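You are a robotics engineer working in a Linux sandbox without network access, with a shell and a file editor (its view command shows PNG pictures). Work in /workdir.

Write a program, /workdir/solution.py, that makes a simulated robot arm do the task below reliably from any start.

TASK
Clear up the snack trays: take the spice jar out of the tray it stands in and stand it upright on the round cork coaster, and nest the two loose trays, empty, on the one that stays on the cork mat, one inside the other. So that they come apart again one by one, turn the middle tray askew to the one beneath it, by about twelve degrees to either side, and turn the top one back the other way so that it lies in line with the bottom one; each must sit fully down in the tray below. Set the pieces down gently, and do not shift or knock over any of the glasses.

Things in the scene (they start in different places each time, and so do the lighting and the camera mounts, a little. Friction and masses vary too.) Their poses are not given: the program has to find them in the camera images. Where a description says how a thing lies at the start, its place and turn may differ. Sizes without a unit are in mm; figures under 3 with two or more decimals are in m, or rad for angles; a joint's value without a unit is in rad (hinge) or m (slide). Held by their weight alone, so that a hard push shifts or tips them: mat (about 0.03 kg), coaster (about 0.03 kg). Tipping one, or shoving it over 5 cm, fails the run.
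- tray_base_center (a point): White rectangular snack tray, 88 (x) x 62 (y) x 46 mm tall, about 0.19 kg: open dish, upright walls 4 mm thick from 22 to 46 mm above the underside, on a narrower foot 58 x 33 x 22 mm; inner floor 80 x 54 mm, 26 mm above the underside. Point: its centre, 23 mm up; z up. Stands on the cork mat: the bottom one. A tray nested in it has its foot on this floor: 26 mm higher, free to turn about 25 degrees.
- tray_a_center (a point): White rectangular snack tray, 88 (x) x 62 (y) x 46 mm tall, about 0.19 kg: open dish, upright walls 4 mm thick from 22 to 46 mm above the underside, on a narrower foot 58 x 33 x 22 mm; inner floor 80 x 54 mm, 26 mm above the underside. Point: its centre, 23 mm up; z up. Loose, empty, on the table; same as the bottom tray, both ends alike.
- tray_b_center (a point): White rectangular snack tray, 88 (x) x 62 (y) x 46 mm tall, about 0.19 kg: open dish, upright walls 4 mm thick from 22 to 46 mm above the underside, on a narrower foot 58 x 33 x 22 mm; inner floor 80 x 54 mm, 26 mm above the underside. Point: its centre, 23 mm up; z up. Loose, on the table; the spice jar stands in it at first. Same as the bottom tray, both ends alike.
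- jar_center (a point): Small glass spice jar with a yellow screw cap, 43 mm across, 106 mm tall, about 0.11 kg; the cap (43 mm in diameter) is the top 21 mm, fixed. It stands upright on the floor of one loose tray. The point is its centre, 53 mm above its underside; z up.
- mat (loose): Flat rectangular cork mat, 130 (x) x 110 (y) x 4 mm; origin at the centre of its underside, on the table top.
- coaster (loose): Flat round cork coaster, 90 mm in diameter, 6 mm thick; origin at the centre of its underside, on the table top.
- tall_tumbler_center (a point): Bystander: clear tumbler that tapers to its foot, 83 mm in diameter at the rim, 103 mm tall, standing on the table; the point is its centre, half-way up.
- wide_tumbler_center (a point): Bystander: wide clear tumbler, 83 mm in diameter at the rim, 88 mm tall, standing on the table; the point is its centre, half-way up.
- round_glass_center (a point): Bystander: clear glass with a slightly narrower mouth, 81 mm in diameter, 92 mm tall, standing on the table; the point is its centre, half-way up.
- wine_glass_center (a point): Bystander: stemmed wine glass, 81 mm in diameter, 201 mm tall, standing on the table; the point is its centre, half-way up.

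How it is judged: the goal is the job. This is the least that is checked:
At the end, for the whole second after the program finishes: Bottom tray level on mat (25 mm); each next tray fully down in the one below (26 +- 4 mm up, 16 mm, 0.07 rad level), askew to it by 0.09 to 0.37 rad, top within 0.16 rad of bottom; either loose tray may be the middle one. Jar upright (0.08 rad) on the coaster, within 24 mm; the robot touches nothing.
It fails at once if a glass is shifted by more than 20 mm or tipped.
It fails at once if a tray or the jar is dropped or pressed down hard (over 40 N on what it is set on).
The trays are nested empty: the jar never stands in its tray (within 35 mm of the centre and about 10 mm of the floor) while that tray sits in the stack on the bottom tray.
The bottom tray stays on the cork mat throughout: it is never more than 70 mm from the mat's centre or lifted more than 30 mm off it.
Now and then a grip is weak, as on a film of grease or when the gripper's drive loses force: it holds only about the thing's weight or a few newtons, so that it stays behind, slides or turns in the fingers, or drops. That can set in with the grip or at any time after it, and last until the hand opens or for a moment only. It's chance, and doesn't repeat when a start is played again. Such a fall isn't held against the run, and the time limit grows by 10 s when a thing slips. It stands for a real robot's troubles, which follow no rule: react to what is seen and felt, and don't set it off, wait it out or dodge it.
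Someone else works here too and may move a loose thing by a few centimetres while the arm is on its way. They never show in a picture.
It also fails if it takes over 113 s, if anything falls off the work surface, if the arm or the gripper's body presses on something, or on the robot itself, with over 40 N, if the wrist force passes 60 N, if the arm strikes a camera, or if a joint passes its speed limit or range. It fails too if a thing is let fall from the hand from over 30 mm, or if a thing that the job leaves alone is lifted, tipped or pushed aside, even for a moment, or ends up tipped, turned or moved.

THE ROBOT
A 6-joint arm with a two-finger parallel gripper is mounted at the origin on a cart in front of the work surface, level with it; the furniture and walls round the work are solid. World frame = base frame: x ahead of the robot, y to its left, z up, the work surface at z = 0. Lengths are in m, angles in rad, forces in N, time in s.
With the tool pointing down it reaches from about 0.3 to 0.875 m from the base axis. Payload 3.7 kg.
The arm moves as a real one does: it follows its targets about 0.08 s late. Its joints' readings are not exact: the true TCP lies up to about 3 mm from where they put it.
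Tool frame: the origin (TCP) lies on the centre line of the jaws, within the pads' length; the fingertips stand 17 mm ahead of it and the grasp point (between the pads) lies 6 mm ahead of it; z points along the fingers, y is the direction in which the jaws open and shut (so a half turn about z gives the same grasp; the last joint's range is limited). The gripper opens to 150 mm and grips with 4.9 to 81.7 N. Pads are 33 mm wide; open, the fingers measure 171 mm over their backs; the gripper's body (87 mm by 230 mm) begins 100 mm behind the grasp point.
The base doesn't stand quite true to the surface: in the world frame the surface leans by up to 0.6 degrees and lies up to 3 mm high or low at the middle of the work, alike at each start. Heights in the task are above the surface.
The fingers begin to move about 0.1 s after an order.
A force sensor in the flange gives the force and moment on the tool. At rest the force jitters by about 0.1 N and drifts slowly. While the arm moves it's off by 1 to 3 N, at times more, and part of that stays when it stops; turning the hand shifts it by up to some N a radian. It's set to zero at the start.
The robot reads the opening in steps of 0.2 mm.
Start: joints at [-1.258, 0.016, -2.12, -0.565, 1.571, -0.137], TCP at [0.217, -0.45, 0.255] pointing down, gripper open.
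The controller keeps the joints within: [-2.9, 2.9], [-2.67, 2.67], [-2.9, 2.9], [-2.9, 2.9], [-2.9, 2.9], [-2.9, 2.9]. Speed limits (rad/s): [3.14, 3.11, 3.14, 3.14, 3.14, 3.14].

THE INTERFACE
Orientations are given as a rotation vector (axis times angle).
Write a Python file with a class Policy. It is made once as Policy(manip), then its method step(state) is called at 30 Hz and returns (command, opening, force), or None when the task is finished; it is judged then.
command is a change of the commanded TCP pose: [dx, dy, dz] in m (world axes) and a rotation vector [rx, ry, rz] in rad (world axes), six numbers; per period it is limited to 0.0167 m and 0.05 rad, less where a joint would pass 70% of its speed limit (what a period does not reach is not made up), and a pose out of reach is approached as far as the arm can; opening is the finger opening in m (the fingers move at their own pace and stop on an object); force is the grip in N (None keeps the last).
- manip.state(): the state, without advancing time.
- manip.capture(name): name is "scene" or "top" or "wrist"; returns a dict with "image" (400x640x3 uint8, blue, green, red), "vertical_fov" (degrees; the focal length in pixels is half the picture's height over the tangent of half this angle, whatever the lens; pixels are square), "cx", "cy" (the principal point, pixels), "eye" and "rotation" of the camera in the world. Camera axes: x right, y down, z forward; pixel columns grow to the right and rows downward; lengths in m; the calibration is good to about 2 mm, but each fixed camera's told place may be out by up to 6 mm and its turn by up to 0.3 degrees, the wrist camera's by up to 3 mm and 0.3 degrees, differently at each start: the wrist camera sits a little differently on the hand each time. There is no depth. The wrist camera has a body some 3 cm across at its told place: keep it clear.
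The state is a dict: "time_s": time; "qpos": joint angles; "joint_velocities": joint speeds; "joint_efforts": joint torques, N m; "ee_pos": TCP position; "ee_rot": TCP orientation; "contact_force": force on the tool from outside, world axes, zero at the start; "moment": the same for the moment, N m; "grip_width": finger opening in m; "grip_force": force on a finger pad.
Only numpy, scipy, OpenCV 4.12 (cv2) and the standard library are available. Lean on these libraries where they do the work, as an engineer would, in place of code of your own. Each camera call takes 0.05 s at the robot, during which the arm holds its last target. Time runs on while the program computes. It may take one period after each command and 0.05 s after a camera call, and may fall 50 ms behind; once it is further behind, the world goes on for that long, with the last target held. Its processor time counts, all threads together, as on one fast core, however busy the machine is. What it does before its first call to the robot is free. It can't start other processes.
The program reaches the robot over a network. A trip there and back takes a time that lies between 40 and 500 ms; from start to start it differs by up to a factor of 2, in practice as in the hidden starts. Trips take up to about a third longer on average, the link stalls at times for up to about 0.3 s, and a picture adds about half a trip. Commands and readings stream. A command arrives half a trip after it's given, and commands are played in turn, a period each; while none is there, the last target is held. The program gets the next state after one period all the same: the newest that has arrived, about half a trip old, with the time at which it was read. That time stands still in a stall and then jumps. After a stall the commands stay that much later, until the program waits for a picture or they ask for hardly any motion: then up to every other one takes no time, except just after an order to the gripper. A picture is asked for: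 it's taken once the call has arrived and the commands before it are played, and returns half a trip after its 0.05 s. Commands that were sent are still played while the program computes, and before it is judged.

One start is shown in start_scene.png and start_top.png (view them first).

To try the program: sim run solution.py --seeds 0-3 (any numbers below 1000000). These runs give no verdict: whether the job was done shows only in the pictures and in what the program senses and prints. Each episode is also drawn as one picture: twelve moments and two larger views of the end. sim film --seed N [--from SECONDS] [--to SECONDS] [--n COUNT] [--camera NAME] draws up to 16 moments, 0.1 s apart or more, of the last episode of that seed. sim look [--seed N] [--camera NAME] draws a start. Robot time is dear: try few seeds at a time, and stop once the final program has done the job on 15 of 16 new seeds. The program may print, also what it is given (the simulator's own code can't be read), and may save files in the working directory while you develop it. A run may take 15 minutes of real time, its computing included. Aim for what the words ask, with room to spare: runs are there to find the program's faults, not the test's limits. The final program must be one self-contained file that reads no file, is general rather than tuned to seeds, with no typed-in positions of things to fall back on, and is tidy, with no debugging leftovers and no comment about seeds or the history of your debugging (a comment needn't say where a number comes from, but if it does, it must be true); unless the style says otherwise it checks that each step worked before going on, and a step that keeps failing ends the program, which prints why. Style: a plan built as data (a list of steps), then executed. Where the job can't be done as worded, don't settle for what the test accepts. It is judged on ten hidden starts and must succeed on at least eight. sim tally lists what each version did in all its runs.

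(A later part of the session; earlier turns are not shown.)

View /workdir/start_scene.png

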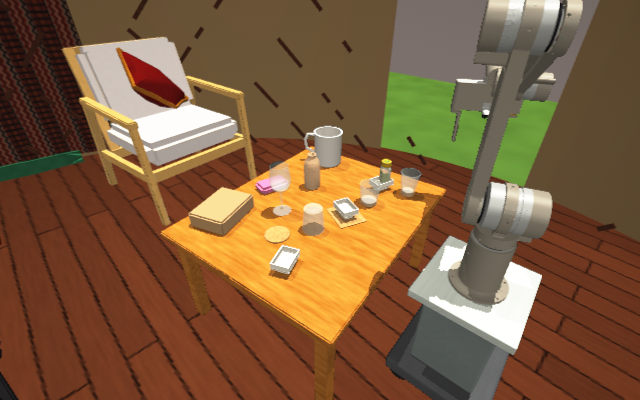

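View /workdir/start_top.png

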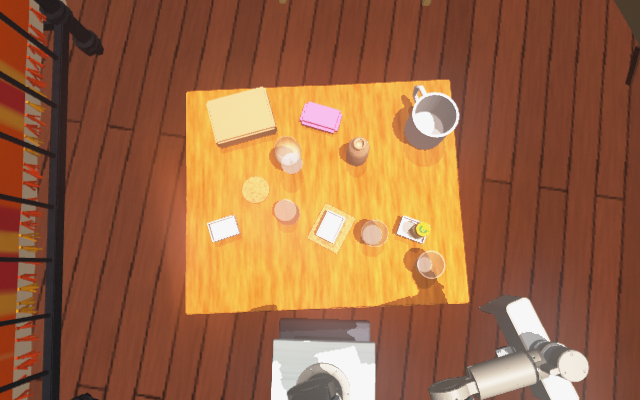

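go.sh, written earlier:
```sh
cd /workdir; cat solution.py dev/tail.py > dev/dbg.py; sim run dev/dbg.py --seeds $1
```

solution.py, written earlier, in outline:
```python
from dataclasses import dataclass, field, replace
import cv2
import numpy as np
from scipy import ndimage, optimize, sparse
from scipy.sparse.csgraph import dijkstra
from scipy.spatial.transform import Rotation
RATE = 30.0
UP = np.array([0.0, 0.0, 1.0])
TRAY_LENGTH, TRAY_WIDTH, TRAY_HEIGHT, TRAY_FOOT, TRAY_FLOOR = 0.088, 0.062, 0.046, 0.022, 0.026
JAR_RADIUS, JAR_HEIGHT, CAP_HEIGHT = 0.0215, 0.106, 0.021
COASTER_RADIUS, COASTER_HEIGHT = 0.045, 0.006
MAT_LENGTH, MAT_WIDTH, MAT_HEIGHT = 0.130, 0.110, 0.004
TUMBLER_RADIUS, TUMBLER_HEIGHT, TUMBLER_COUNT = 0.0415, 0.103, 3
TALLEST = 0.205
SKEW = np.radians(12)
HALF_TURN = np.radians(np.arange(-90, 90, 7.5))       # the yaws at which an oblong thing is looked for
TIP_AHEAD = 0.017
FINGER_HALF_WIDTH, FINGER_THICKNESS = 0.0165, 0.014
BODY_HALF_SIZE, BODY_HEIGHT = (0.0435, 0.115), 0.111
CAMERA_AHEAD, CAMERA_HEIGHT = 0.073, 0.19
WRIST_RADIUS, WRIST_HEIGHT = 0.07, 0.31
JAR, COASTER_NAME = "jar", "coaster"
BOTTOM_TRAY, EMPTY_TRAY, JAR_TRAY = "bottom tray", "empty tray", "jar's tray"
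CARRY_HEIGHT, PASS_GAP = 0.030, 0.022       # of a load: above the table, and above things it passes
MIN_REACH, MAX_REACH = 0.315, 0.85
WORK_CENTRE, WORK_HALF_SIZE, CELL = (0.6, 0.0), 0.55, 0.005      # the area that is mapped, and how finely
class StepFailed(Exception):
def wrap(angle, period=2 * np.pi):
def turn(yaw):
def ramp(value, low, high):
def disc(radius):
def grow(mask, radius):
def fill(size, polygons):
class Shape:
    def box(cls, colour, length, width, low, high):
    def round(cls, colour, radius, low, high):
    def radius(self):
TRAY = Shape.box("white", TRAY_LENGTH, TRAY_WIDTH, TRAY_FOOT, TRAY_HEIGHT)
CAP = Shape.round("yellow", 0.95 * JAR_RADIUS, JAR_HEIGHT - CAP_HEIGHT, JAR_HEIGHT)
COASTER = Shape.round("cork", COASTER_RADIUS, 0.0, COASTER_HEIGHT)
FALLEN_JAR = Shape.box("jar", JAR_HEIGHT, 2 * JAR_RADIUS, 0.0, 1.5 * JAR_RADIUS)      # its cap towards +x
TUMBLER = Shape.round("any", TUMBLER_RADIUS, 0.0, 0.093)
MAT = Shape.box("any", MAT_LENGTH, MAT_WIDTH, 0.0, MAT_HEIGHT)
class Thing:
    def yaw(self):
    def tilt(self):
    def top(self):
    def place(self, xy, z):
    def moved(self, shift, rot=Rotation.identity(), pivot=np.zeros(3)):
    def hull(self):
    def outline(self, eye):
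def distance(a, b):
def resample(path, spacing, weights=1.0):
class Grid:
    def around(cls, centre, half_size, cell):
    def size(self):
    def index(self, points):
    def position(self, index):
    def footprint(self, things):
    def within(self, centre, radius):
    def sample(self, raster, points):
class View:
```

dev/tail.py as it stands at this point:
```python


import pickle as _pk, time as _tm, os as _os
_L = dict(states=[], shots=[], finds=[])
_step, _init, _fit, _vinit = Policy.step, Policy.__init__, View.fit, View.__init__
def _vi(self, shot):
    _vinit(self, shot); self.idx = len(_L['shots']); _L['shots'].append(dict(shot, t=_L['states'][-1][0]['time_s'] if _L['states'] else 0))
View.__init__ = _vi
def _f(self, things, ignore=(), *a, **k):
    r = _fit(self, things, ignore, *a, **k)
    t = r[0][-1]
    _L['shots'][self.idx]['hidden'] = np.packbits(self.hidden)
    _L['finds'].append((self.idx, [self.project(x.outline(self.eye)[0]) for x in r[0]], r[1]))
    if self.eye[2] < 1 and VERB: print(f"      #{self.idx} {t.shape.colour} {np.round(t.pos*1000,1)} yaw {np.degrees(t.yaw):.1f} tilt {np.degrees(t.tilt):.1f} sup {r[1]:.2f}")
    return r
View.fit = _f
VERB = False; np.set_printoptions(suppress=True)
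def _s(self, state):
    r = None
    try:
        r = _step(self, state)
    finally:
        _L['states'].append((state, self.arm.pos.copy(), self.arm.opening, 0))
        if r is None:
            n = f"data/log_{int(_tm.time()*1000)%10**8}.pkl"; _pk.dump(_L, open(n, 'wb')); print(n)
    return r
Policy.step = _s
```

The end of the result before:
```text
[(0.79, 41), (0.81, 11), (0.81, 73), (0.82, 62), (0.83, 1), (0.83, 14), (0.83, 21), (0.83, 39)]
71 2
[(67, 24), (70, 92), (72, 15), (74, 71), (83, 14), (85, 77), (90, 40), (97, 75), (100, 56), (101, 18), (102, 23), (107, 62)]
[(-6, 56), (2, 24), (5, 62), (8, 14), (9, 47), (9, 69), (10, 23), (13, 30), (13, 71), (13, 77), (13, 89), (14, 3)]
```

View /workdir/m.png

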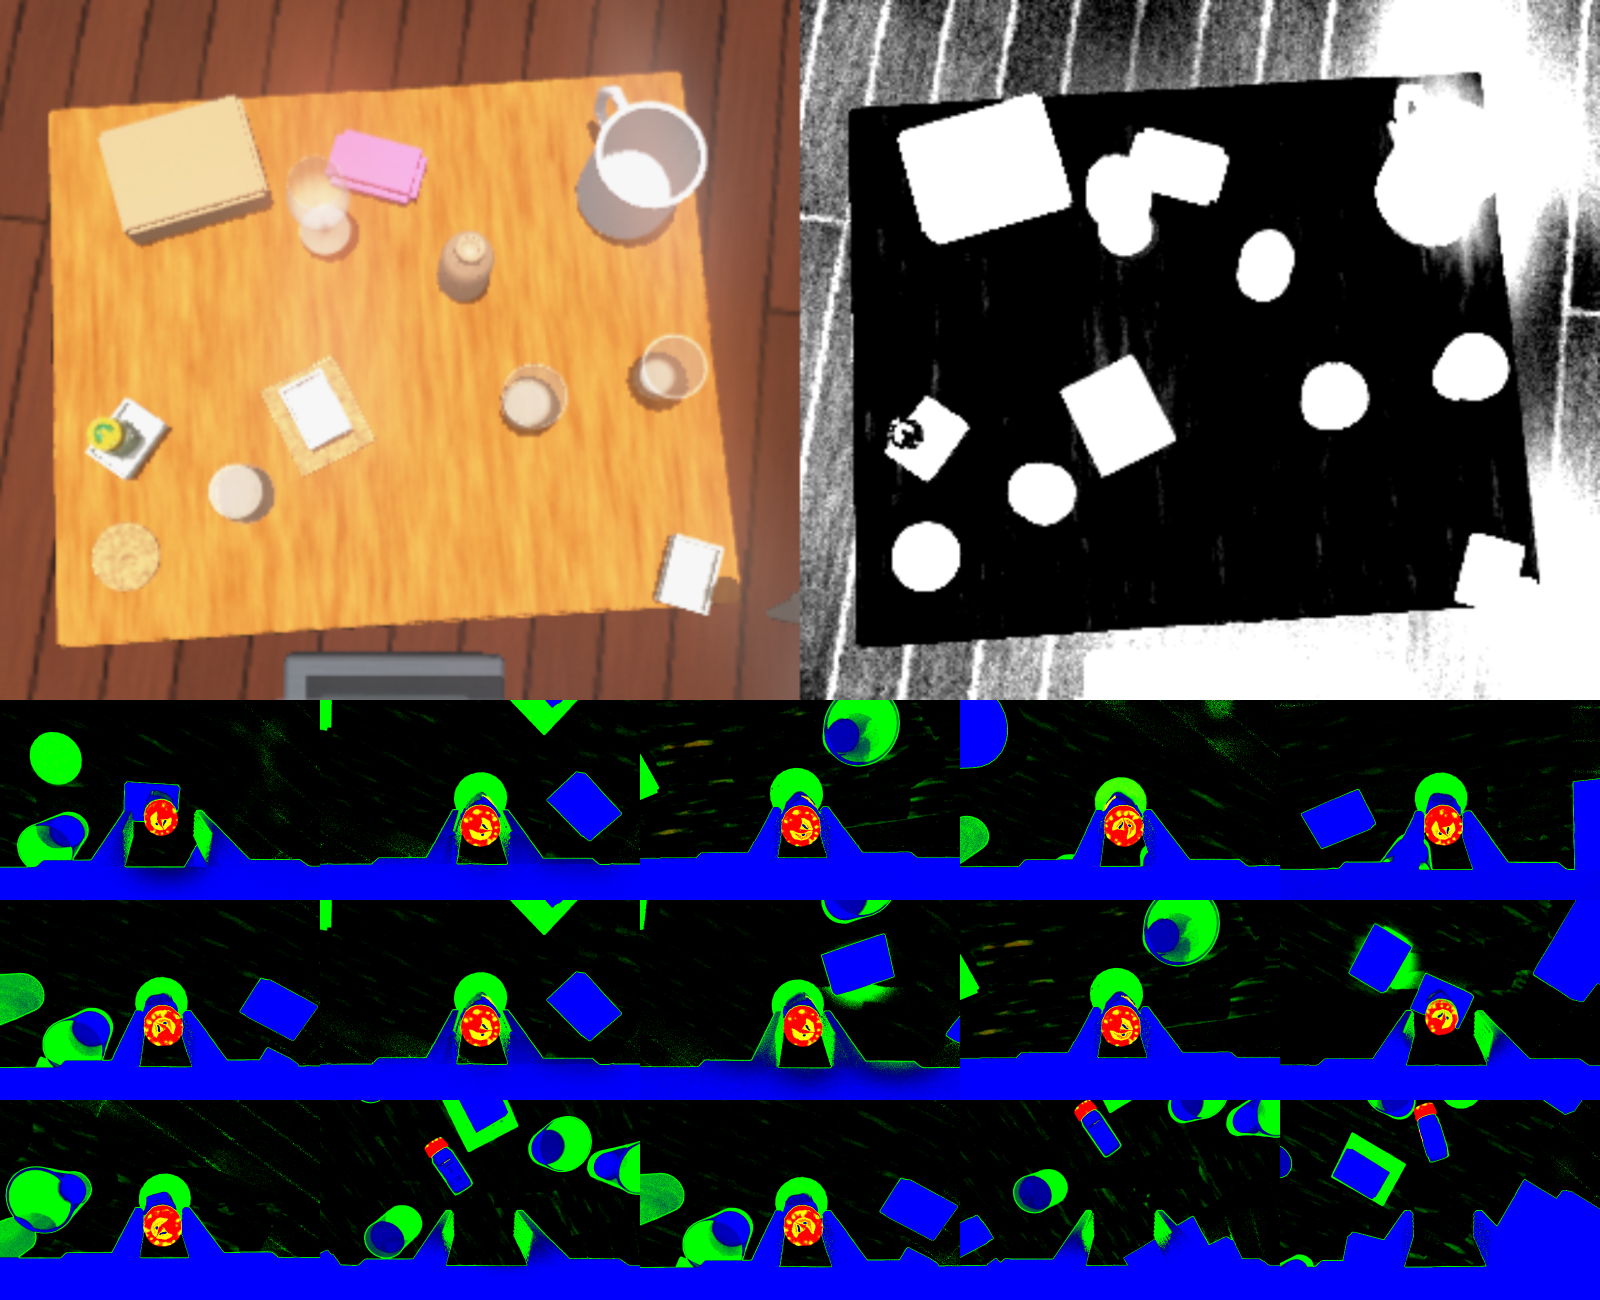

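```bash
cd /workdir; sim run solution.py --seeds 56,71
```

```text
seed 56: ran (51.33 s, 1.89 s of it while the program computed)
  peaks (forces smoothed over 0.04 s; joint_speed as a share of its limit): {'wrist_N': 16.17, 'joint_speed': 0.34}
  printed:
     17.4 s  jar onto coaster: 3.6 mm off centre, +0.9 mm in height
     33.3 s  empty tray onto bottom tray: 1.7 mm off centre, +0.2 mm in height, +12.3 degrees to the bottom tray
     49.7 s  jar's tray onto empty tray: 0.9 mm off centre, +0.0 mm in height, +0.2 degrees to the bottom tray
     49.7 s  done
seed 71: ran (54.6 s, 1.84 s of it while the program computed)
  peaks (forces smoothed over 0.04 s; joint_speed as a share of its limit): {'wrist_N': 21.13, 'joint_speed': 0.31}; upsets: ['tray_a was moved 26 mm at 11.5 s']
  printed:
     16.9 s  jar onto coaster: 2.3 mm off centre, -1.2 mm in height
     18.4 s  the empty tray has been moved
     33.1 s  empty tray onto bottom tray: 0.4 mm off centre, +0.6 mm in height, +12.5 degrees to the bottom tray
     52.9 s  jar's tray onto empty tray: 0.3 mm off centre, -0.7 mm in height, -0.3 degrees to the bottom tray
     52.9 s  done
seed 56 drawn, picture: /workdir/pics/film_26_56.png
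seed 71 drawn, picture: /workdir/pics/film_26_71.png
2 run
```

```bash
cd /workdir; sim run solution.py --seeds 2000-2007
```

```text
seed 2000: ran (59.75 s, 2.15 s of it while the program computed)
  peaks (forces smoothed over 0.04 s; joint_speed as a share of its limit): {'wrist_N': 22.74, 'joint_speed': 0.43}; upsets: ['tray_a was moved 18 mm at 13.3 s']
  printed:
     18.2 s  jar onto coaster: 1.1 mm off centre, -0.3 mm in height
     36.1 s  empty tray onto bottom tray: 0.4 mm off centre, -0.3 mm in height, -12.7 degrees to the bottom tray
     54.6 s  jar's tray onto empty tray failed: it does not lie as it was set down
     57.7 s  jar's tray onto empty tray: 2.4 mm off centre, +1.7 mm in height, -0.2 degrees to the bottom tray
     57.7 s  done
seed 2001: ran (60.23 s, 1.86 s of it while the program computed)
  peaks (forces smoothed over 0.04 s; joint_speed as a share of its limit): {'wrist_N': 20.55, 'joint_speed': 0.45}
  printed:
     20.4 s  jar onto coaster: 1.6 mm off centre, -0.6 mm in height
     40.4 s  empty tray onto bottom tray: 0.8 mm off centre, +1.3 mm in height, +12.0 degrees to the bottom tray
     58.4 s  jar's tray onto empty tray: 0.3 mm off centre, +1.0 mm in height, -0.1 degrees to the bottom tray
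     58.4 s  done
seed 2002: ran (53.83 s, 1.9 s of it while the program computed)
  peaks (forces smoothed over 0.04 s; joint_speed as a share of its limit): {'wrist_N': 16.43, 'joint_speed': 0.36}
  printed:
     18.6 s  jar onto coaster: 3.3 mm off centre, -0.4 mm in height
     34.5 s  empty tray onto bottom tray: 0.5 mm off centre, -0.6 mm in height, +12.3 degrees to the bottom tray
     52.0 s  jar's tray onto empty tray: 0.7 mm off centre, -0.0 mm in height, -0.3 degrees to the bottom tray
     52.0 s  done
seed 2003: ran (52.88 s, 1.87 s of it while the program computed)
  peaks (forces smoothed over 0.04 s; joint_speed as a share of its limit): {'wrist_N': 19.19, 'joint_speed': 0.4}
  printed:
     19.0 s  jar onto coaster: 2.2 mm off centre, +0.4 mm in height
     34.1 s  empty tray onto bottom tray: 0.6 mm off centre, +0.3 mm in height, +11.9 degrees to the bottom tray
     51.3 s  jar's tray onto empty tray: 0.3 mm off centre, +1.1 mm in height, +0.1 degrees to the bottom tray
     51.3 s  done
seed 2004: ran (51.25 s, 1.82 s of it while the program computed)
  peaks (forces smoothed over 0.04 s; joint_speed as a share of its limit): {'wrist_N': 17.35, 'joint_speed': 0.45}; upsets: ['tray_a was moved 35 mm at 1.7 s']
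  printed:
     17.1 s  jar onto coaster: 1.9 mm off centre, -3.0 mm in height
     20.1 s  the empty tray has been moved
     34.1 s  empty tray onto bottom tray: 1.1 mm off centre, -1.7 mm in height, +12.7 degrees to the bottom tray
     49.5 s  jar's tray onto empty tray: 0.7 mm off centre, +0.1 mm in height, +0.3 degrees to the bottom tray
     49.5 s  done
seed 2005: ran (56.43 s, 1.74 s of it while the program computed)
  peaks (forces smoothed over 0.04 s; joint_speed as a share of its limit): {'wrist_N': 17.25, 'joint_speed': 0.44}; upsets: ['tray_a was moved 27 mm at 20.7 s']
  printed:
     18.3 s  jar onto coaster: 2.6 mm off centre, -2.6 mm in height
     21.2 s  the empty tray has been moved
     38.7 s  empty tray onto bottom tray: 1.5 mm off centre, +0.3 mm in height, -12.0 degrees to the bottom tray
     54.8 s  jar's tray onto empty tray: 1.5 mm off centre, +0.4 mm in height, +0.0 degrees to the bottom tray
     54.8 s  done
seed 2006: ran (50.1 s, 1.84 s of it while the program computed)
  peaks (forces smoothed over 0.04 s; joint_speed as a share of its limit): {'wrist_N': 18.11, 'joint_speed': 0.39}; upsets: ['tray_a was moved 24 mm at 17.0 s']
  printed:
     15.2 s  jar onto coaster: 1.7 mm off centre, -1.8 mm in height
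     32.3 s  empty tray onto bottom tray: 0.6 mm off centre, +0.9 mm in height, -11.9 degrees to the bottom tray
     48.5 s  jar's tray onto empty tray: 0.4 mm off centre, +0.6 mm in height, +0.1 degrees to the bottom tray
     48.5 s  done
seed 2007: ran (54.28 s, 1.79 s of it while the program computed)
  peaks (forces smoothed over 0.04 s; joint_speed as a share of its limit): {'wrist_N': 17.2, 'joint_speed': 0.37}; upsets: ['tray_a was moved 34 mm at 3.4 s']
  printed:
     16.5 s  jar onto coaster: 3.6 mm off centre, -0.3 mm in height
     19.1 s  the empty tray has been moved
     36.2 s  empty tray onto bottom tray: 0.6 mm off centre, +0.9 mm in height, +12.0 degrees to the bottom tray
     52.5 s  jar's tray onto empty tray: 0.4 mm off centre, +0.3 mm in height, -0.5 degrees to the bottom tray
     52.5 s  done
seed 2000 drawn, picture: /workdir/pics/film_34_2000.png
seed 2001 drawn, picture: /workdir/pics/film_34_2001.png
seed 2002 drawn, picture: /workdir/pics/film_34_2002.png
seed 2003 drawn, picture: /workdir/pics/film_34_2003.png
seed 2004 drawn, picture: /workdir/pics/film_34_2004.png
seed 2005 drawn, picture: /workdir/pics/film_34_2005.png
seed 2006 drawn, picture: /workdir/pics/film_34_2006.png
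seed 2007 drawn, picture: /workdir/pics/film_34_2007.png
8 run
```

```bash
cd /workdir; sim film --seed 2000 --from 50 --to 59 --n 12 --camera wrist; python3 -c "
import cv2,numpy as np
a=[cv2.imread(f'pics/film_34_{s}.png')[675:] for s in range(2000,2008)]
a=[np.hstack([x[30:330,150:450],cv2.resize(x[60:380,720:1090],(347,300))]) for x in a]+[np.zeros((300,647,3),np.uint8)]
cv2.imwrite('m.png',np.vstack([np.hstack(a[i:i+3]) for i in (0,3,6)]))"
```

View /workdir/m.png

View /workdir/pics/part_3_2000.png

```text
picture: /workdir/pics/part_3_2000.png
```

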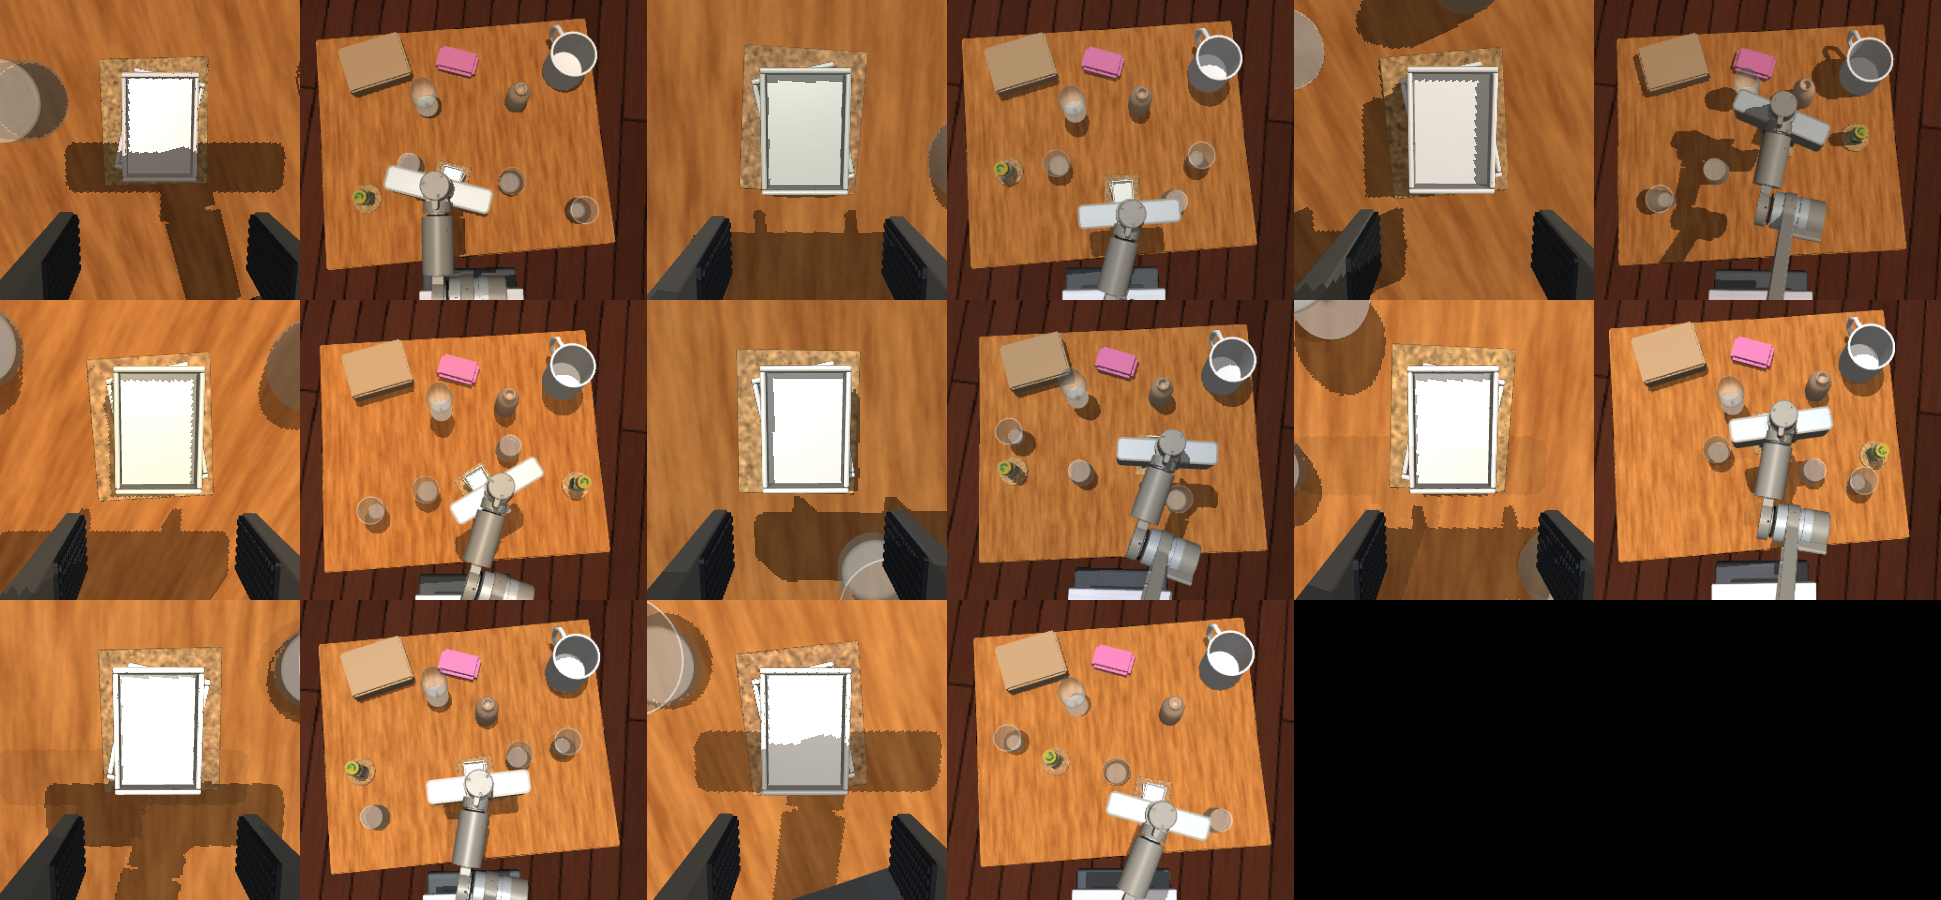

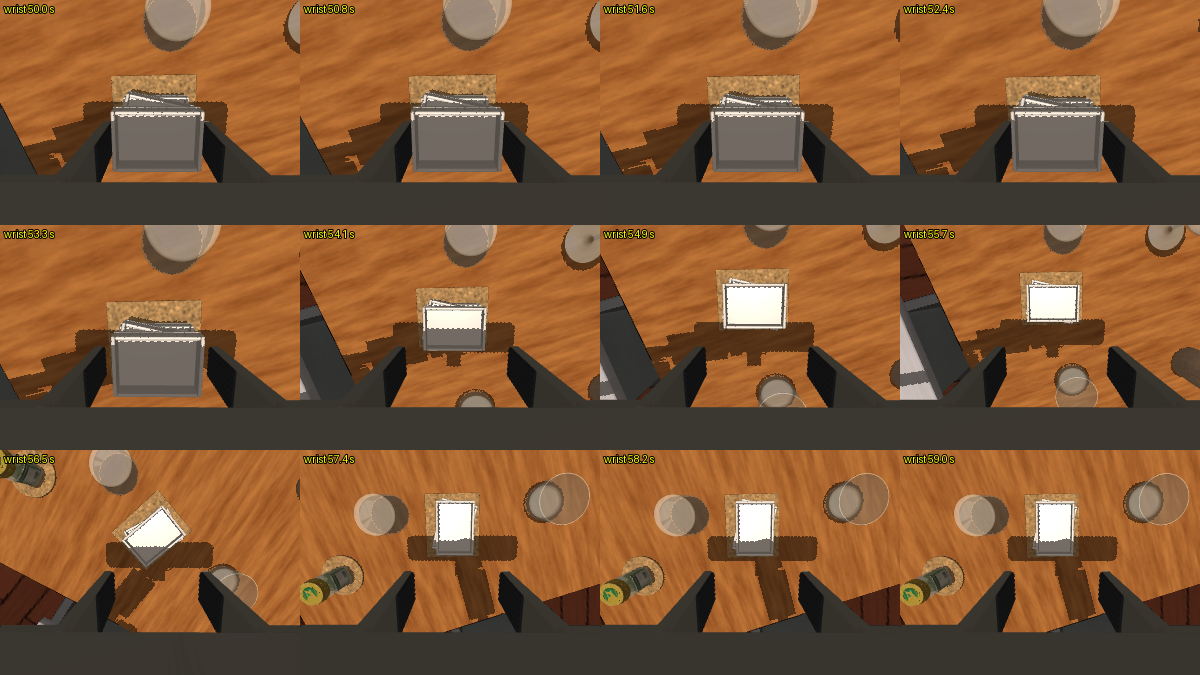

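```bash
cd /workdir; sed -i 's/^VERB = False/VERB = True/' dev/tail.py; bash dev/go.sh 2000 | tail -14; f=$(ls -t data/log_* | head -1); python3 - $f <<'E'
import sys,pickle; sys.path.insert(0,'.')
from solution import *
L=pickle.load(open(sys.argv[1],'rb')); ims=[]
for i in [i for i,s in enumerate(L['shots']) if s['eye'][2]<1][-3:]:
    s=L['shots'][i]; v=View(s); im=cv2.resize(s['image'][10:250,200:440],None,fx=2.5,fy=2.5,interpolation=cv2.INTER_CUBIC)
    for k,os,sup in L['finds']:
        if k==i:
            for o in os:
                for p in o[::2]: cv2.circle(im,tuple(((p-[200,10]+.5)*2.5).astype(int)),1,(0,0,255),-1)
    ims.append(np.vstack([im,cv2.resize(cv2.merge([(v.pale.clip(0,1)*255).astype(np.uint8)]*3)[10:250,200:440],None,fx=2.5,fy=2.5)]))
cv2.imwrite('m.png',np.hstack(ims))
E
```

View /workdir/m.png

```text
          #14 white [ 497.3 -328.3    1.3] yaw -65.3 tilt 0.0 sup 0.81
          #14 white [ 497.7 -330.7    1. ] yaw -65.3 tilt 3.4 sup 0.81
          #15 white [ 497.5 -330.1   -1. ] yaw -64.4 tilt 3.4 sup 0.88
          #17 white [476.2  58.6  31.9] yaw -27.5 tilt 0.0 sup 0.96
          #17 white [454.6 -31.9 124.6] yaw -14.5 tilt 3.4 sup 0.95
          #18 white [474.5  59.   57.7] yaw -15.9 tilt 0.0 sup 0.66
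     63.0 s  jar's tray onto empty tray failed: it does not lie as it was set down
          #19 white [474.6  56.9  61.1] yaw -15.8 tilt 0.0 sup 0.76
          #19 white [474.7  57.2  61.1] yaw -15.4 tilt 0.2 sup 0.96
     66.2 s  jar's tray onto empty tray: 2.0 mm off centre, +3.2 mm in height, -0.3 degrees to the bottom tray
     66.2 s  done
    data/log_20106781.pkl
seed 2000 drawn, picture: /workdir/pics/film_35_2000.png
1 run
```

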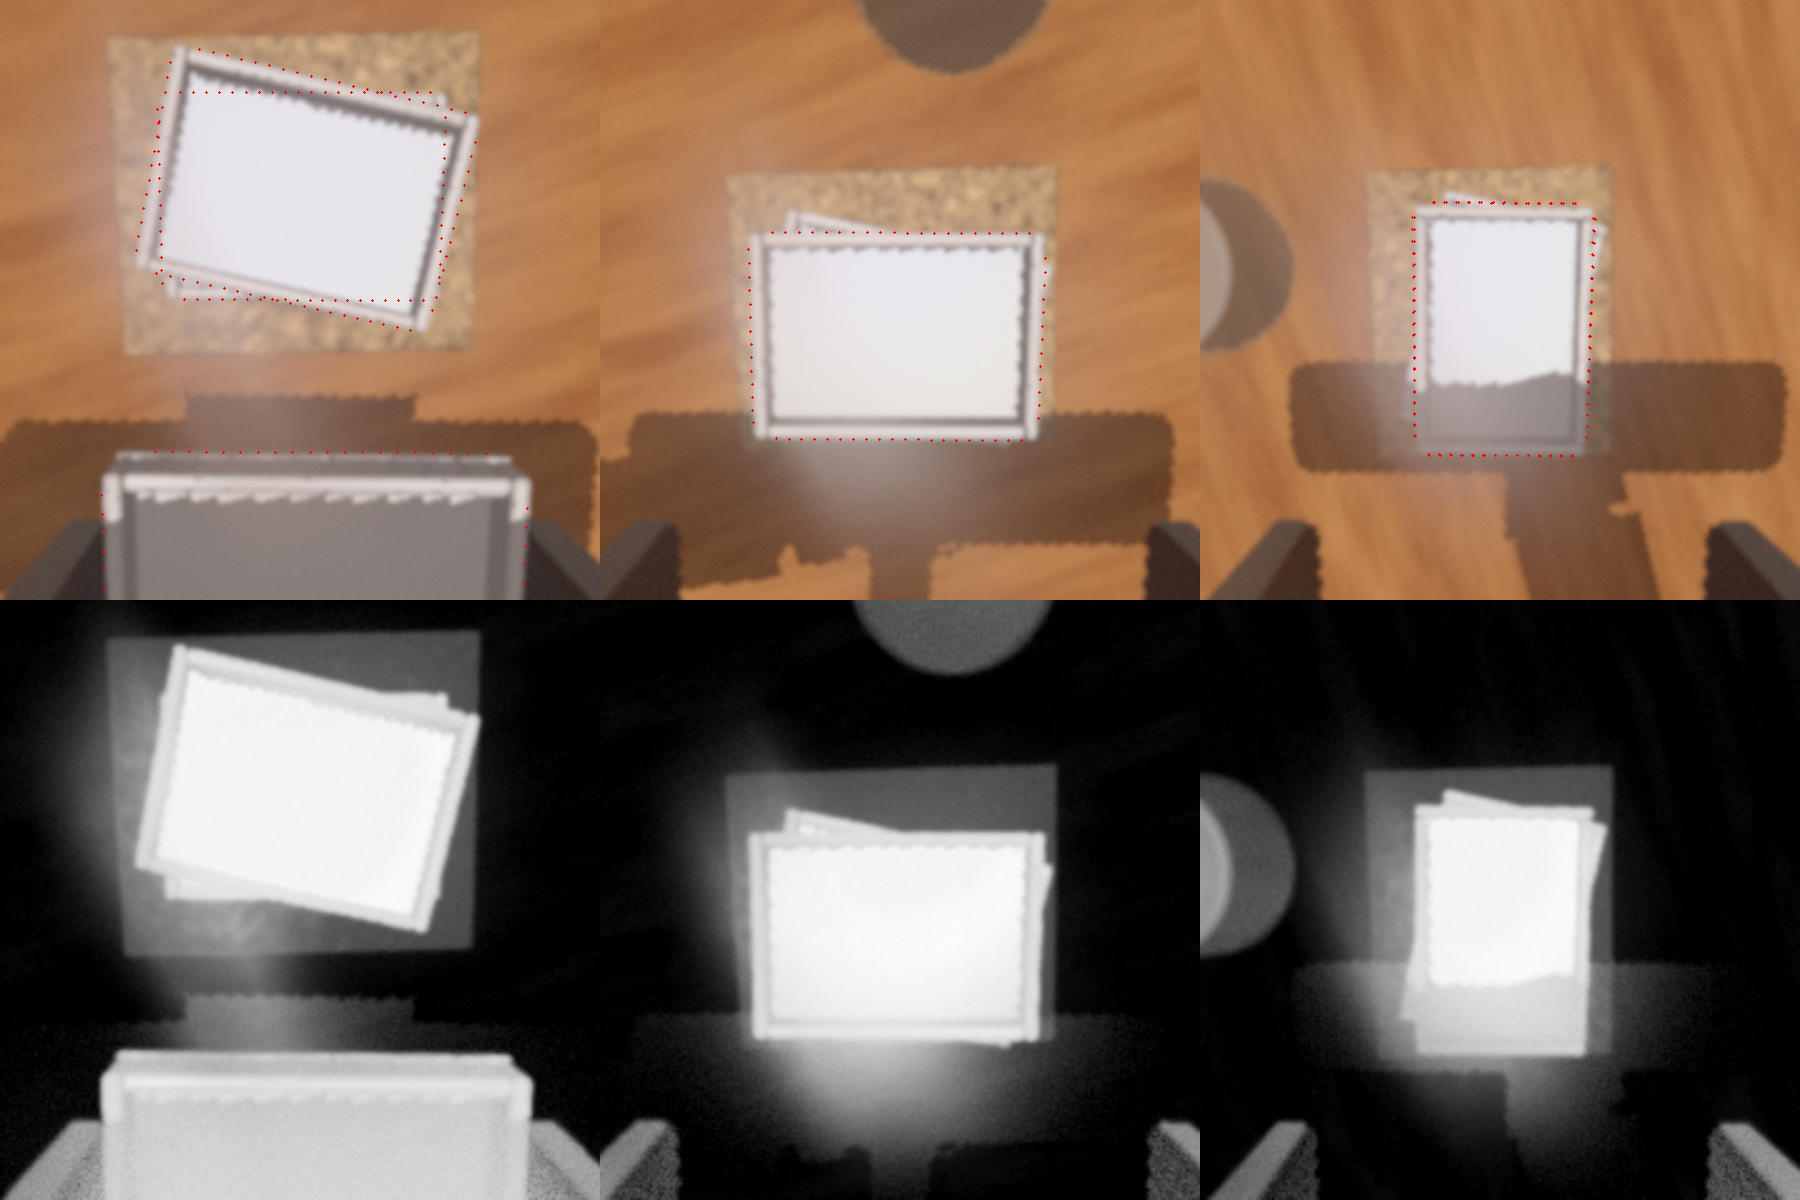

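```bash
cd /workdir && wc -l solution.py && sed -n 1,480p solution.py
```

```bash
cd /workdir && sed -n 480,900p solution.py
```

```bash
cd /workdir && sed -n 900,1300p solution.py; ls dev; cat dev/tail.py dev/show.py
```

```text
1220 solution.py
"""Stand the spice jar on the coaster and nest the two loose trays on the one on the mat.

The top camera gives a map of the table, the wrist camera locates each thing just before it
is gripped or something is set on it, and the force sensor ends each set-down. The job is a
list of steps (see make_plan); each is checked, and tried again if it did not work.
"""
from dataclasses import dataclass, field, replace

import cv2
import numpy as np
from scipy import ndimage, optimize, sparse
from scipy.sparse.csgraph import dijkstra
from scipy.spatial.transform import Rotation

cv2.setNumThreads(1)

RATE = 30.0
UP = np.array([0.0, 0.0, 1.0])

# The things (m, rad).
TRAY_LENGTH, TRAY_WIDTH, TRAY_HEIGHT, TRAY_FOOT, TRAY_FLOOR = 0.088, 0.062, 0.046, 0.022, 0.026
JAR_RADIUS, JAR_HEIGHT, CAP_HEIGHT = 0.0215, 0.106, 0.021
COASTER_RADIUS, COASTER_HEIGHT = 0.045, 0.006
MAT_LENGTH, MAT_WIDTH, MAT_HEIGHT = 0.130, 0.110, 0.004
TUMBLER_RADIUS, TUMBLER_HEIGHT, TUMBLER_COUNT = 0.0415, 0.103, 3
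TALLEST = 0.205
SKEW = np.radians(12)
HALF_TURN = np.radians(np.arange(-90, 90, 7.5))       # the yaws at which an oblong thing is looked for

# The hand (m); heights are measured up from the fingertips.
TIP_AHEAD = 0.017
FINGER_HALF_WIDTH, FINGER_THICKNESS = 0.0165, 0.014
BODY_HALF_SIZE, BODY_HEIGHT = (0.0435, 0.115), 0.111
CAMERA_AHEAD, CAMERA_HEIGHT = 0.073, 0.19
WRIST_RADIUS, WRIST_HEIGHT = 0.07, 0.31

JAR, COASTER_NAME = "jar", "coaster"
BOTTOM_TRAY, EMPTY_TRAY, JAR_TRAY = "bottom tray", "empty tray", "jar's tray"

CARRY_HEIGHT, PASS_GAP = 0.030, 0.022       # of a load: above the table, and above things it passes
MIN_REACH, MAX_REACH = 0.315, 0.85
WORK_CENTRE, WORK_HALF_SIZE, CELL = (0.6, 0.0), 0.55, 0.005      # the area that is mapped, and how finely


class StepFailed(Exception):
    """A step did not work; the message says why."""


def wrap(angle, period=2 * np.pi):
    return (angle + period / 2) % period - period / 2


def turn(yaw):
    return Rotation.from_rotvec(yaw * UP)


def ramp(value, low, high):
    return np.clip((value - low) / (high - low), 0, 1)


def disc(radius):
    size = 2 * int(round(radius)) + 1
    return cv2.getStructuringElement(cv2.MORPH_ELLIPSE, (size, size))


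def grow(mask, radius):
    return cv2.dilate(mask.astype(np.uint8), disc(radius)) > 0


def fill(size, polygons):
    """Mask of the convex hulls of some sets of pixel points."""
    mask = np.zeros(size, np.uint8)
    for points in polygons:
        cv2.fillConvexPoly(mask, cv2.convexHull(np.round(points * 16).astype(np.int32)), 1, shift=4)
    return mask > 0


# ---------------------------------------------------------------- shapes and things

@dataclass(frozen=True, eq=False)
class Shape:
    """An upright prism: the part of a thing that the cameras look for."""
    colour: str
    corners: np.ndarray
    points: np.ndarray      # samples of the outline, with their outward normals
    normals: np.ndarray
    low: float
    high: float

    @classmethod
    def box(cls, colour, length, width, low, high):
        corners = np.array([[1, 1], [-1, 1], [-1, -1], [1, -1]]) * [length / 2, width / 2]
        points, normals = [], []
        for start, end in zip(corners, np.roll(corners, -1, axis=0)):
            side = np.linalg.norm(end - start)
            along = (end - start) / side
            for offset in np.arange(0.005, side - 0.004, 0.002):
                points.append(start + offset * along)
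                normals.append([along[1], -along[0]])
        return cls(colour, corners, np.array(points), np.array(normals), low, high)

    @classmethod
    def round(cls, colour, radius, low, high):
        angles = np.linspace(0, 2 * np.pi, 72, endpoint=False)
        normals = np.c_[np.cos(angles), np.sin(angles)]
        return cls(colour, radius * normals, radius * normals, normals, low, high)

    @property
    def radius(self):
        return np.linalg.norm(self.corners, axis=1).max()


TRAY = Shape.box("white", TRAY_LENGTH, TRAY_WIDTH, TRAY_FOOT, TRAY_HEIGHT)
# An upright jar is known by its cap, which in pictures is a little narrower than its nominal size.
CAP = Shape.round("yellow", 0.95 * JAR_RADIUS, JAR_HEIGHT - CAP_HEIGHT, JAR_HEIGHT)
COASTER = Shape.round("cork", COASTER_RADIUS, 0.0, COASTER_HEIGHT)
FALLEN_JAR = Shape.box("jar", JAR_HEIGHT, 2 * JAR_RADIUS, 0.0, 1.5 * JAR_RADIUS)      # its cap towards +x
TUMBLER = Shape.round("any", TUMBLER_RADIUS, 0.0, 0.093)
MAT = Shape.box("any", MAT_LENGTH, MAT_WIDTH, 0.0, MAT_HEIGHT)


@dataclass(frozen=True, eq=False)
class Thing:
    shape: Shape
    pos: np.ndarray         # centre of the underside
    rot: Rotation = field(default_factory=Rotation.identity)

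    @property
    def yaw(self):
        ahead = self.rot.apply([1, 0, 0])
        return np.arctan2(ahead[1], ahead[0])

    @property
    def tilt(self):
        return np.arccos(np.clip(self.rot.apply(UP)[2], -1, 1))

    @property
    def top(self):
        return self.pos + self.rot.apply(self.shape.high * UP)

    def place(self, xy, z):
        """World points of points given in the thing's own frame."""
        return self.pos + self.rot.apply(np.c_[xy, np.broadcast_to(z, len(xy))])

    def moved(self, shift, rot=Rotation.identity(), pivot=np.zeros(3)):
        return replace(self, pos=pivot + rot.apply(self.pos - pivot) + shift, rot=rot * self.rot)

    def hull(self):
        low = self.shape.low if self.shape is TRAY else 0.0
        return np.vstack([self.place(self.shape.corners, z) for z in (low, self.shape.high)])

    def outline(self, eye):
        """Points of the silhouette seen from the eye, and their outward normals."""
        shape = self.shape
        local_eye = self.rot.inv().apply(eye - self.pos)[:2]
        wall_shows = np.sum((local_eye - shape.points) * shape.normals, axis=1) > 0
        points = self.place(shape.points, np.where(wall_shows, shape.low, shape.high))
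        return points, self.rot.apply(np.c_[shape.normals, np.zeros(len(points))])


def distance(a, b):
    """Distance along the table between two points."""
    return np.linalg.norm(a[:2] - b[:2])


def resample(path, spacing, weights=1.0):
    """Evenly spaced points along a polyline."""
    along = np.r_[0, np.cumsum(np.linalg.norm(np.diff(path, axis=0) * weights, axis=1))]
    stops = np.linspace(0, along[-1], int(np.ceil(along[-1] / spacing)) + 2)
    return np.column_stack([np.interp(stops, along, column) for column in path.T])


@dataclass(frozen=True)
class Grid:
    """A square raster on a level plane: rows run along x, columns along y."""
    origin: np.ndarray
    cell: float
    count: int

    @classmethod
    def around(cls, centre, half_size, cell):
        half = int(half_size / cell)
        return cls(np.asarray(centre)[:2] - half * cell, cell, 2 * half + 1)

    @property
    def size(self):
        return self.count, self.count

    def index(self, points):
        return (np.asarray(points)[..., :2] - self.origin) / self.cell

    def position(self, index):
        return self.origin + np.asarray(index) * self.cell

    def footprint(self, things):
        return fill(self.size, [self.index(t.place(t.shape.corners, 0.0))[:, ::-1] for t in things])

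    def within(self, centre, radius):
        rows, cols = np.ogrid[:self.count, :self.count]
        row, col = self.index(centre)
        return np.hypot(rows - row, cols - col) * self.cell < radius

    def sample(self, raster, points):
        return ndimage.map_coordinates(raster, self.index(points).T, order=1, mode="nearest")


# ---------------------------------------------------------------- vision

class View:
    """One picture, with colour measures that shadows hardly change."""

    def __init__(self, shot):
        image = shot["image"].astype(np.float32)
        self.size = image.shape[:2]
        self.eye = np.asarray(shot["eye"], float)
        focal = self.size[0] / 2 / np.tan(np.radians(shot["vertical_fov"]) / 2)
        lens = np.array([[focal, 0, shot["cx"]], [0, focal, shot["cy"]], [0, 0, 1]])
        self.matrix = lens @ Rotation.from_rotvec(shot["rotation"]).as_matrix().T
        blue, green, red = cv2.split(image + 1)
        brightest = np.maximum(np.maximum(red, green), blue)
        greyness = np.minimum(np.minimum(red, green), blue) / brightest
        self.wood = (green - blue > 0.2 * red) & (green < 0.9 * red) & (green > 0.55 * red)
        if self.wood.sum() < 1000:
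            raise StepFailed("the table is not in the picture")
        self.chroma = red - blue
        wood_grey = self.wood_level(greyness)
        self.pale = (greyness - wood_grey) / (1 - wood_grey)    # 0 on wood, 1 on white
        hue = (green - blue) / np.maximum(brightest - blue, 8)  # 0 for red, 1 for yellow and green
        wood_hue = np.percentile(hue[self.wood], 80)            # higher where the wood's red is clipped
        yellower = cv2.blur(hue, (3, 3)) - np.interp(red, (190, 230), (min(wood_hue, 0.5), wood_hue))
        bluer = blue / green - max(np.median((blue / green)[self.wood]), 0.6)
        self.colours = {
            "white": ramp(self.pale, 0.45, 0.8),
            "any": ramp(self.pale, 0.05, 0.15),
            "cork": ramp(self.pale, 0.03, 0.15) - ramp(self.pale, 0.45, 0.6),
            "yellow": ramp(yellower, 0.03, 0.11) * ramp(bluer, 0.17, 0.07),
        }
        self.colours["jar"] = np.maximum(self.colours["yellow"], ramp(self.pale, 0.3, 0.5))
        self.hidden = np.zeros(self.size, bool)

    def wood_level(self, greyness):
        """The greyness of bare wood across the picture; glare raises it smoothly in places."""
        coarse, wood = cv2.blur(greyness, (3, 3))[::4, ::4], self.wood[::4, ::4]
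        level = np.full_like(coarse, np.median(greyness[self.wood]))
        for _ in range(6):
            bare = (wood & (coarse < level + 0.045)).astype(np.float32)
            weight = cv2.GaussianBlur(bare, (0, 0), 4)
            level = (cv2.GaussianBlur(bare * coarse, (0, 0), 4) + 0.02 * level) / (weight + 0.02)
        return cv2.resize(level, self.size[::-1])

    def project(self, points):
        pixels = (points - self.eye) @ self.matrix.T
        return pixels[..., :2] / pixels[..., 2:]

    def silhouette(self, things):
        return fill(self.size, [self.project(thing.hull()) for thing in things])

    def flatten(self, raster, grid, z):
        """The picture as it falls on a level plane at height z."""
        corner = np.r_[grid.origin, z] - self.eye
        plane = np.c_[[0, grid.cell, 0], [grid.cell, 0, 0], corner]
        return cv2.warpPerspective(raster.astype(np.float32), self.matrix @ plane, grid.size,
                                   flags=cv2.INTER_LINEAR | cv2.WARP_INVERSE_MAP)

    def table_top(self):
        """Mask of the table: the hull of the largest stretch of wood."""
        labels, _ = ndimage.label(ndimage.binary_opening(self.wood, disc(4)))
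        rows, cols = np.nonzero(labels == 1 + np.bincount(labels.ravel())[1:].argmax())
        return fill(self.size, [np.c_[cols, rows]])

    def match(self, things, grid, turns, ignore, allowed):
        """Where on the grid a group of things fits best; returns them moved there, and a score.

        The score is 1 when the outline is full of their colour and a band round it is free of it.
        """
        lead = things[-1]
        shape = lead.shape
        seen = ~(self.hidden | self.silhouette(ignore))
        signs = self.flatten((2 * self.colours[shape.colour] - 1) * seen, grid, lead.top[2] - 0.004)
        seen = self.flatten(seen, grid, lead.top[2] - 0.004)
        stamp = Grid.around(lead.pos, shape.radius + 0.02, grid.cell)
        best = (-np.inf, 0.0, None)
        for yaw in turns:
            inside = stamp.footprint([t.moved(0, turn(yaw), lead.pos) for t in things])
            band = grow(inside, 0.009 / grid.cell) & ~inside
            kernel = (inside / inside.sum() - band / band.sum()).astype(np.float32) / 2
            scores = cv2.filter2D(signs, -1, kernel, borderType=cv2.BORDER_CONSTANT)
            scores /= np.maximum(cv2.filter2D(seen, -1, np.abs(kernel), borderType=cv2.BORDER_CONSTANT), 0.7)
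            scores[~allowed] = -1
            if scores.max() > best[0]:
                best = (scores.max(), yaw, np.unravel_index(scores.argmax(), grid.size))
        score, yaw, index = best
        shift = np.r_[grid.position(index) - lead.pos[:2], 0]
        return [t.moved(shift, turn(yaw), lead.pos) for t in things], score

    def match_near(self, things, centre, radius, turns=(0.0,), ignore=(), cell=0.002):
        grid = Grid.around(centre, radius + things[-1].shape.radius + 0.015, cell)
        return self.match(things, grid, turns, ignore, grid.within(centre, radius))

    def patch(self, thing):
        """Width and area of the patch that a thing makes on the wood, at the height of its top."""
        grid = Grid.around(thing.pos, 0.075, 0.001)
        pale = np.where(self.hidden, self.pale - 0.2, self.pale)
        patch = ndimage.binary_fill_holes(self.flatten(pale, grid, thing.top[2]) > 0.14)
        labels, _ = ndimage.label(cv2.morphologyEx(patch.astype(np.uint8), cv2.MORPH_OPEN, disc(14)))
        patch = (labels > 0) & (labels == labels[grid.count // 2, grid.count // 2])
        return 2 * ndimage.distance_transform_edt(patch).max() * grid.cell, patch.sum() * grid.cell ** 2

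    def edges(self, things, ignore, reach):
        """Seek the silhouette's edge within `reach` pixels of each outline point that is in view.

        Returns the points, their normals in the picture, and the edge pixels (nan where none).
        """
        blocked = self.hidden | grow(self.silhouette(ignore), 3)
        steps = np.arange(-reach - 3, reach + 4)
        found = []
        for thing in things:
            points, outward = thing.outline(self.eye)
            pixels = self.project(points)
            along = self.project(points + 0.001 * np.cross(thing.rot.apply(UP), outward)) - pixels
            normals = np.c_[along[:, 1], -along[:, 0]] / np.linalg.norm(along, axis=1)[:, None]
            normals *= np.sign(np.sum((self.project(points + 0.001 * outward) - pixels) * normals, 1))[:, None]
            lines = (pixels[:, None] + steps[:, None] * normals[:, None]).astype(np.float32)

            def profile(raster, outside=0.0):
                return cv2.remap(raster.astype(np.float32), lines, None, cv2.INTER_LINEAR, borderValue=outside)

            others = self.silhouette([t for t in things if t is not thing])
            covered = profile(blocked | others, 1.0) > 0.5
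            in_view = ~covered[:, reach + 3:reach + 7].any(axis=1)
            colour = profile(self.colours[thing.shape.colour])
            fall = np.where(covered[:, 6:], 0, colour[:, :-6] + colour[:, 2:-4] - colour[:, 4:-2] - colour[:, 6:])
            nearest = np.argmax(fall - 0.01 * np.abs(steps[3:-3]), axis=1)
            rows = np.arange(len(points))
            # White has no chroma in light or shade, so chroma places a tray's edge without bias.
            rising = profile(self.chroma) if thing.shape is TRAY else -colour
            window = nearest[:, None] + np.arange(6)
            weights = np.maximum(np.diff(rising, axis=1)[rows[:, None], window], 0) ** 2 + 1e-9
            offset = np.sum(weights * (steps[window] + 0.5), axis=1) / weights.sum(axis=1)
            offset[fall[rows, nearest] < 0.9] = np.nan
            found.append(np.c_[points, normals, pixels + offset[:, None] * normals][in_view])
        return np.split(np.vstack(found), [3, 5], axis=1)

    def fit(self, things, ignore=(), height_slack=0.005, tilt_slack=1e-4, reaches=(9, 5, 3)):
        """Move a group of things rigidly onto the edges in the picture.

        Returns them, and the share of their visible outline that then lies on an edge.
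        """
        slack = np.array([0.05, 0.05, height_slack, tilt_slack, tilt_slack,
                          0.5 if things[-1].shape is TRAY else 1e-4])
        pivot, start, change = things[-1].top, things, np.zeros(6)
        support = 0.0
        for reach in reaches:
            points, normals, pixels = self.edges(things, ignore, reach)
            good = np.isfinite(pixels[:, 0])
            if good.sum() < 15:
                return things, 0.0
            step = change * slack
            local = Rotation.from_rotvec(step[3:]).inv().apply(points[good] - pivot - step[:3])

            def misses(scaled):
                step = scaled * slack
                moved = pivot + step[:3] + Rotation.from_rotvec(step[3:]).apply(local)
                return np.r_[np.sum((self.project(moved) - pixels[good]) * normals[good], axis=1), scaled]

            result = optimize.least_squares(misses, change, loss="cauchy", f_scale=0.15 * reach + 0.3,
                                            x_scale="jac", ftol=1e-3, max_nfev=12)
            change = result.x
            step = change * slack
            things = [t.moved(step[:3], Rotation.from_rotvec(step[3:]), pivot) for t in start]
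            support = np.sum(np.abs(result.fun[:-6]) < 1.5) / len(points)
        return things, support

    def find(self, things, radius, levels, ignore):
        """Match a group within the radius, at each level its top thing may stand on, then fit the best."""
        lead = things[-1]
        turns = HALF_TURN if lead.shape is TRAY else (0.0,)
        matches = [self.match_near([t.moved((z - lead.pos[2]) * UP) for t in things], lead.pos, radius, turns, ignore)
                   for z in levels]
        found, score = max(matches, key=lambda match: match[1])
        return self.fit(found, ignore, 1e-4 if lead.shape is CAP else 0.005) if score > 0.1 else (things, 0.0)

    def find_fallen_jar(self, centre, radius, ignore):
        """The jar lying on its side on the level of `centre`, or None."""
        turns = np.radians(np.arange(0, 180, 4))
        (jar,), score = self.match_near([Thing(FALLEN_JAR, centre)], centre, radius, turns, ignore, 0.003)
        grid = Grid.around(jar.pos, 0.06, 0.002)
        yellow = self.flatten(self.colours["yellow"], grid, jar.top[2])
        ends = jar.place(np.array([[1, 0], [-1, 0]]) * (JAR_HEIGHT - CAP_HEIGHT) / 2, 0.0)
        ahead, astern = (yellow[grid.within(end, 0.01)].mean() for end in ends)
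        if score < 0.6 or abs(ahead - astern) < 0.4:
            return None
        return jar if ahead > astern else replace(jar, rot=turn(np.pi) * jar.rot)


# ---------------------------------------------------------------- the map of the table

def box_points(ahead, half_x, half_y, low, high):
    """Points that fill a box on the hand, in the tool frame."""
    spans = ((ahead - half_x, ahead + half_x), (-half_y, half_y), (TIP_AHEAD - high, TIP_AHEAD - low))
    axes = [np.linspace(a, b, int((b - a) / 0.025) + 2) for a, b in spans]
    return np.stack(np.meshgrid(*axes), axis=-1).reshape(-1, 3)


HAND_POINTS = np.vstack([box_points(0.0, FINGER_HALF_WIDTH, 0.05, 0.0, BODY_HEIGHT),
                         box_points(0.0, *BODY_HALF_SIZE, BODY_HEIGHT, 0.2),
                         box_points(CAMERA_AHEAD, 0.02, 0.02, CAMERA_HEIGHT, 0.23),
                         box_points(0.0, WRIST_RADIUS, WRIST_RADIUS, WRIST_HEIGHT - 0.06, WRIST_HEIGHT + 0.06)])


class Table:
    """Where everything is: the named things, the tumblers, and the heights of all else."""

    def __init__(self, top):
        self.grid = Grid.around(WORK_CENTRE, WORK_HALF_SIZE, CELL)
        fine = Grid.around(WORK_CENTRE, WORK_HALF_SIZE, 0.0035)
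        on_table = top.table_top()
        self.surface = top.flatten(on_table, self.grid, 0.0) > 0.5
        self.inland = ndimage.distance_transform_edt(self.surface) * CELL      # distance to the table's edge
        free = grow(top.flatten(on_table, fine, 0.0) > 0.5, 0.03 / fine.cell)      # a tray may hide a corner

        def find(name, shape, z=0.0, ignore=(), near=None):
            turns = HALF_TURN if shape in (TRAY, MAT) else (0.0,)
            if near is None:
                (thing,), score = top.match([Thing(shape, z * UP)], fine, turns, ignore, free)
            else:
                (thing,), score = top.match_near([Thing(shape, z * UP)], near.pos, 0.04, turns, ignore)
            if score < 0.4:
                raise StepFailed(f"the top camera does not show {name}")
            if shape is TRAY:
                (thing,), _ = top.fit([thing], ignore, height_slack=1e-4, reaches=(3, 2))
            free[fine.within(thing.pos, 0.06)] = False
            return thing

        jar = find("the jar", CAP, TRAY_FLOOR)
        jar_tray = find("the jar's tray", TRAY, ignore=[jar], near=jar)
        cork = top.flatten(top.colours["cork"], fine, MAT_HEIGHT)
        empty, bottom = sorted((find("three trays", TRAY) for _ in range(2)),
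                               key=lambda tray: cork[fine.within(tray.pos, 0.06)].mean())
        self.things = {JAR: jar, JAR_TRAY: jar_tray, EMPTY_TRAY: empty, BOTTOM_TRAY: bottom.moved(MAT_HEIGHT * UP)}

        # The coaster and the tumblers make wide, compact patches; only the coaster has no pale foot.
        # Whatever is in doubt is left to the clutter, which counts as tall.
        top.hidden = ~on_table
        rounds = [find("the glasses and the coaster", TUMBLER, ignore=self.things.values())
                  for _ in range(TUMBLER_COUNT + 2)]
        pale = cv2.GaussianBlur(top.flatten(top.pale, fine, TUMBLER.high), (0, 0), 2)
        patches = {thing: top.patch(thing) for thing in rounds}
        rounds.sort(key=lambda thing: -patches[thing][0])
        flat = min(rounds[:-1], key=lambda thing: pale[fine.within(thing.pos, 0.03)].max())
        self.tumblers = [thing for thing in rounds if thing is not flat
                         and patches[thing][0] > 0.0724 and patches[thing][1] < 0.0072][:TUMBLER_COUNT]
        self.things[COASTER_NAME] = find("the coaster", COASTER, ignore=self.tumblers, near=flat)
        self.clutter = self.find_clutter(top, on_table, find("the mat", MAT, near=bottom))
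        self.stack = [BOTTOM_TRAY]
        self.offset = None

    def find_clutter(self, top, on_table, mat):
        """Heights of the unnamed things, taken as the tallest columns that their outlines hide."""
        known = top.silhouette([*self.things.values(), *self.tumblers, mat])
        unknown = (top.pale > 0.2) & on_table & ~grow(known, 3)
        unknown = grow(ndimage.binary_opening(unknown, disc(3)), 2)
        heights = np.zeros(self.grid.size, np.float32)
        standing = self.surface.copy()
        for z in np.arange(0.0, TALLEST, 0.01):
            standing &= top.flatten(unknown | ~on_table, self.grid, z) > 0.5
            heights[standing] = z + 0.005
        return heights

    def align(self, mapped, seen):
        """Take out the top camera's calibration error, from the first thing found where it was mapped."""
        if self.offset is not None or distance(mapped.pos, seen.pos) > 0.016:
            return
        self.offset = np.r_[(seen.pos - mapped.pos)[:2], 0]
        self.grid = replace(self.grid, origin=self.grid.origin + self.offset[:2])
        self.tumblers = [tumbler.moved(self.offset) for tumbler in self.tumblers]

    @property
    def floor(self):
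        return self.things[BOTTOM_TRAY].pos[2] - MAT_HEIGHT
```

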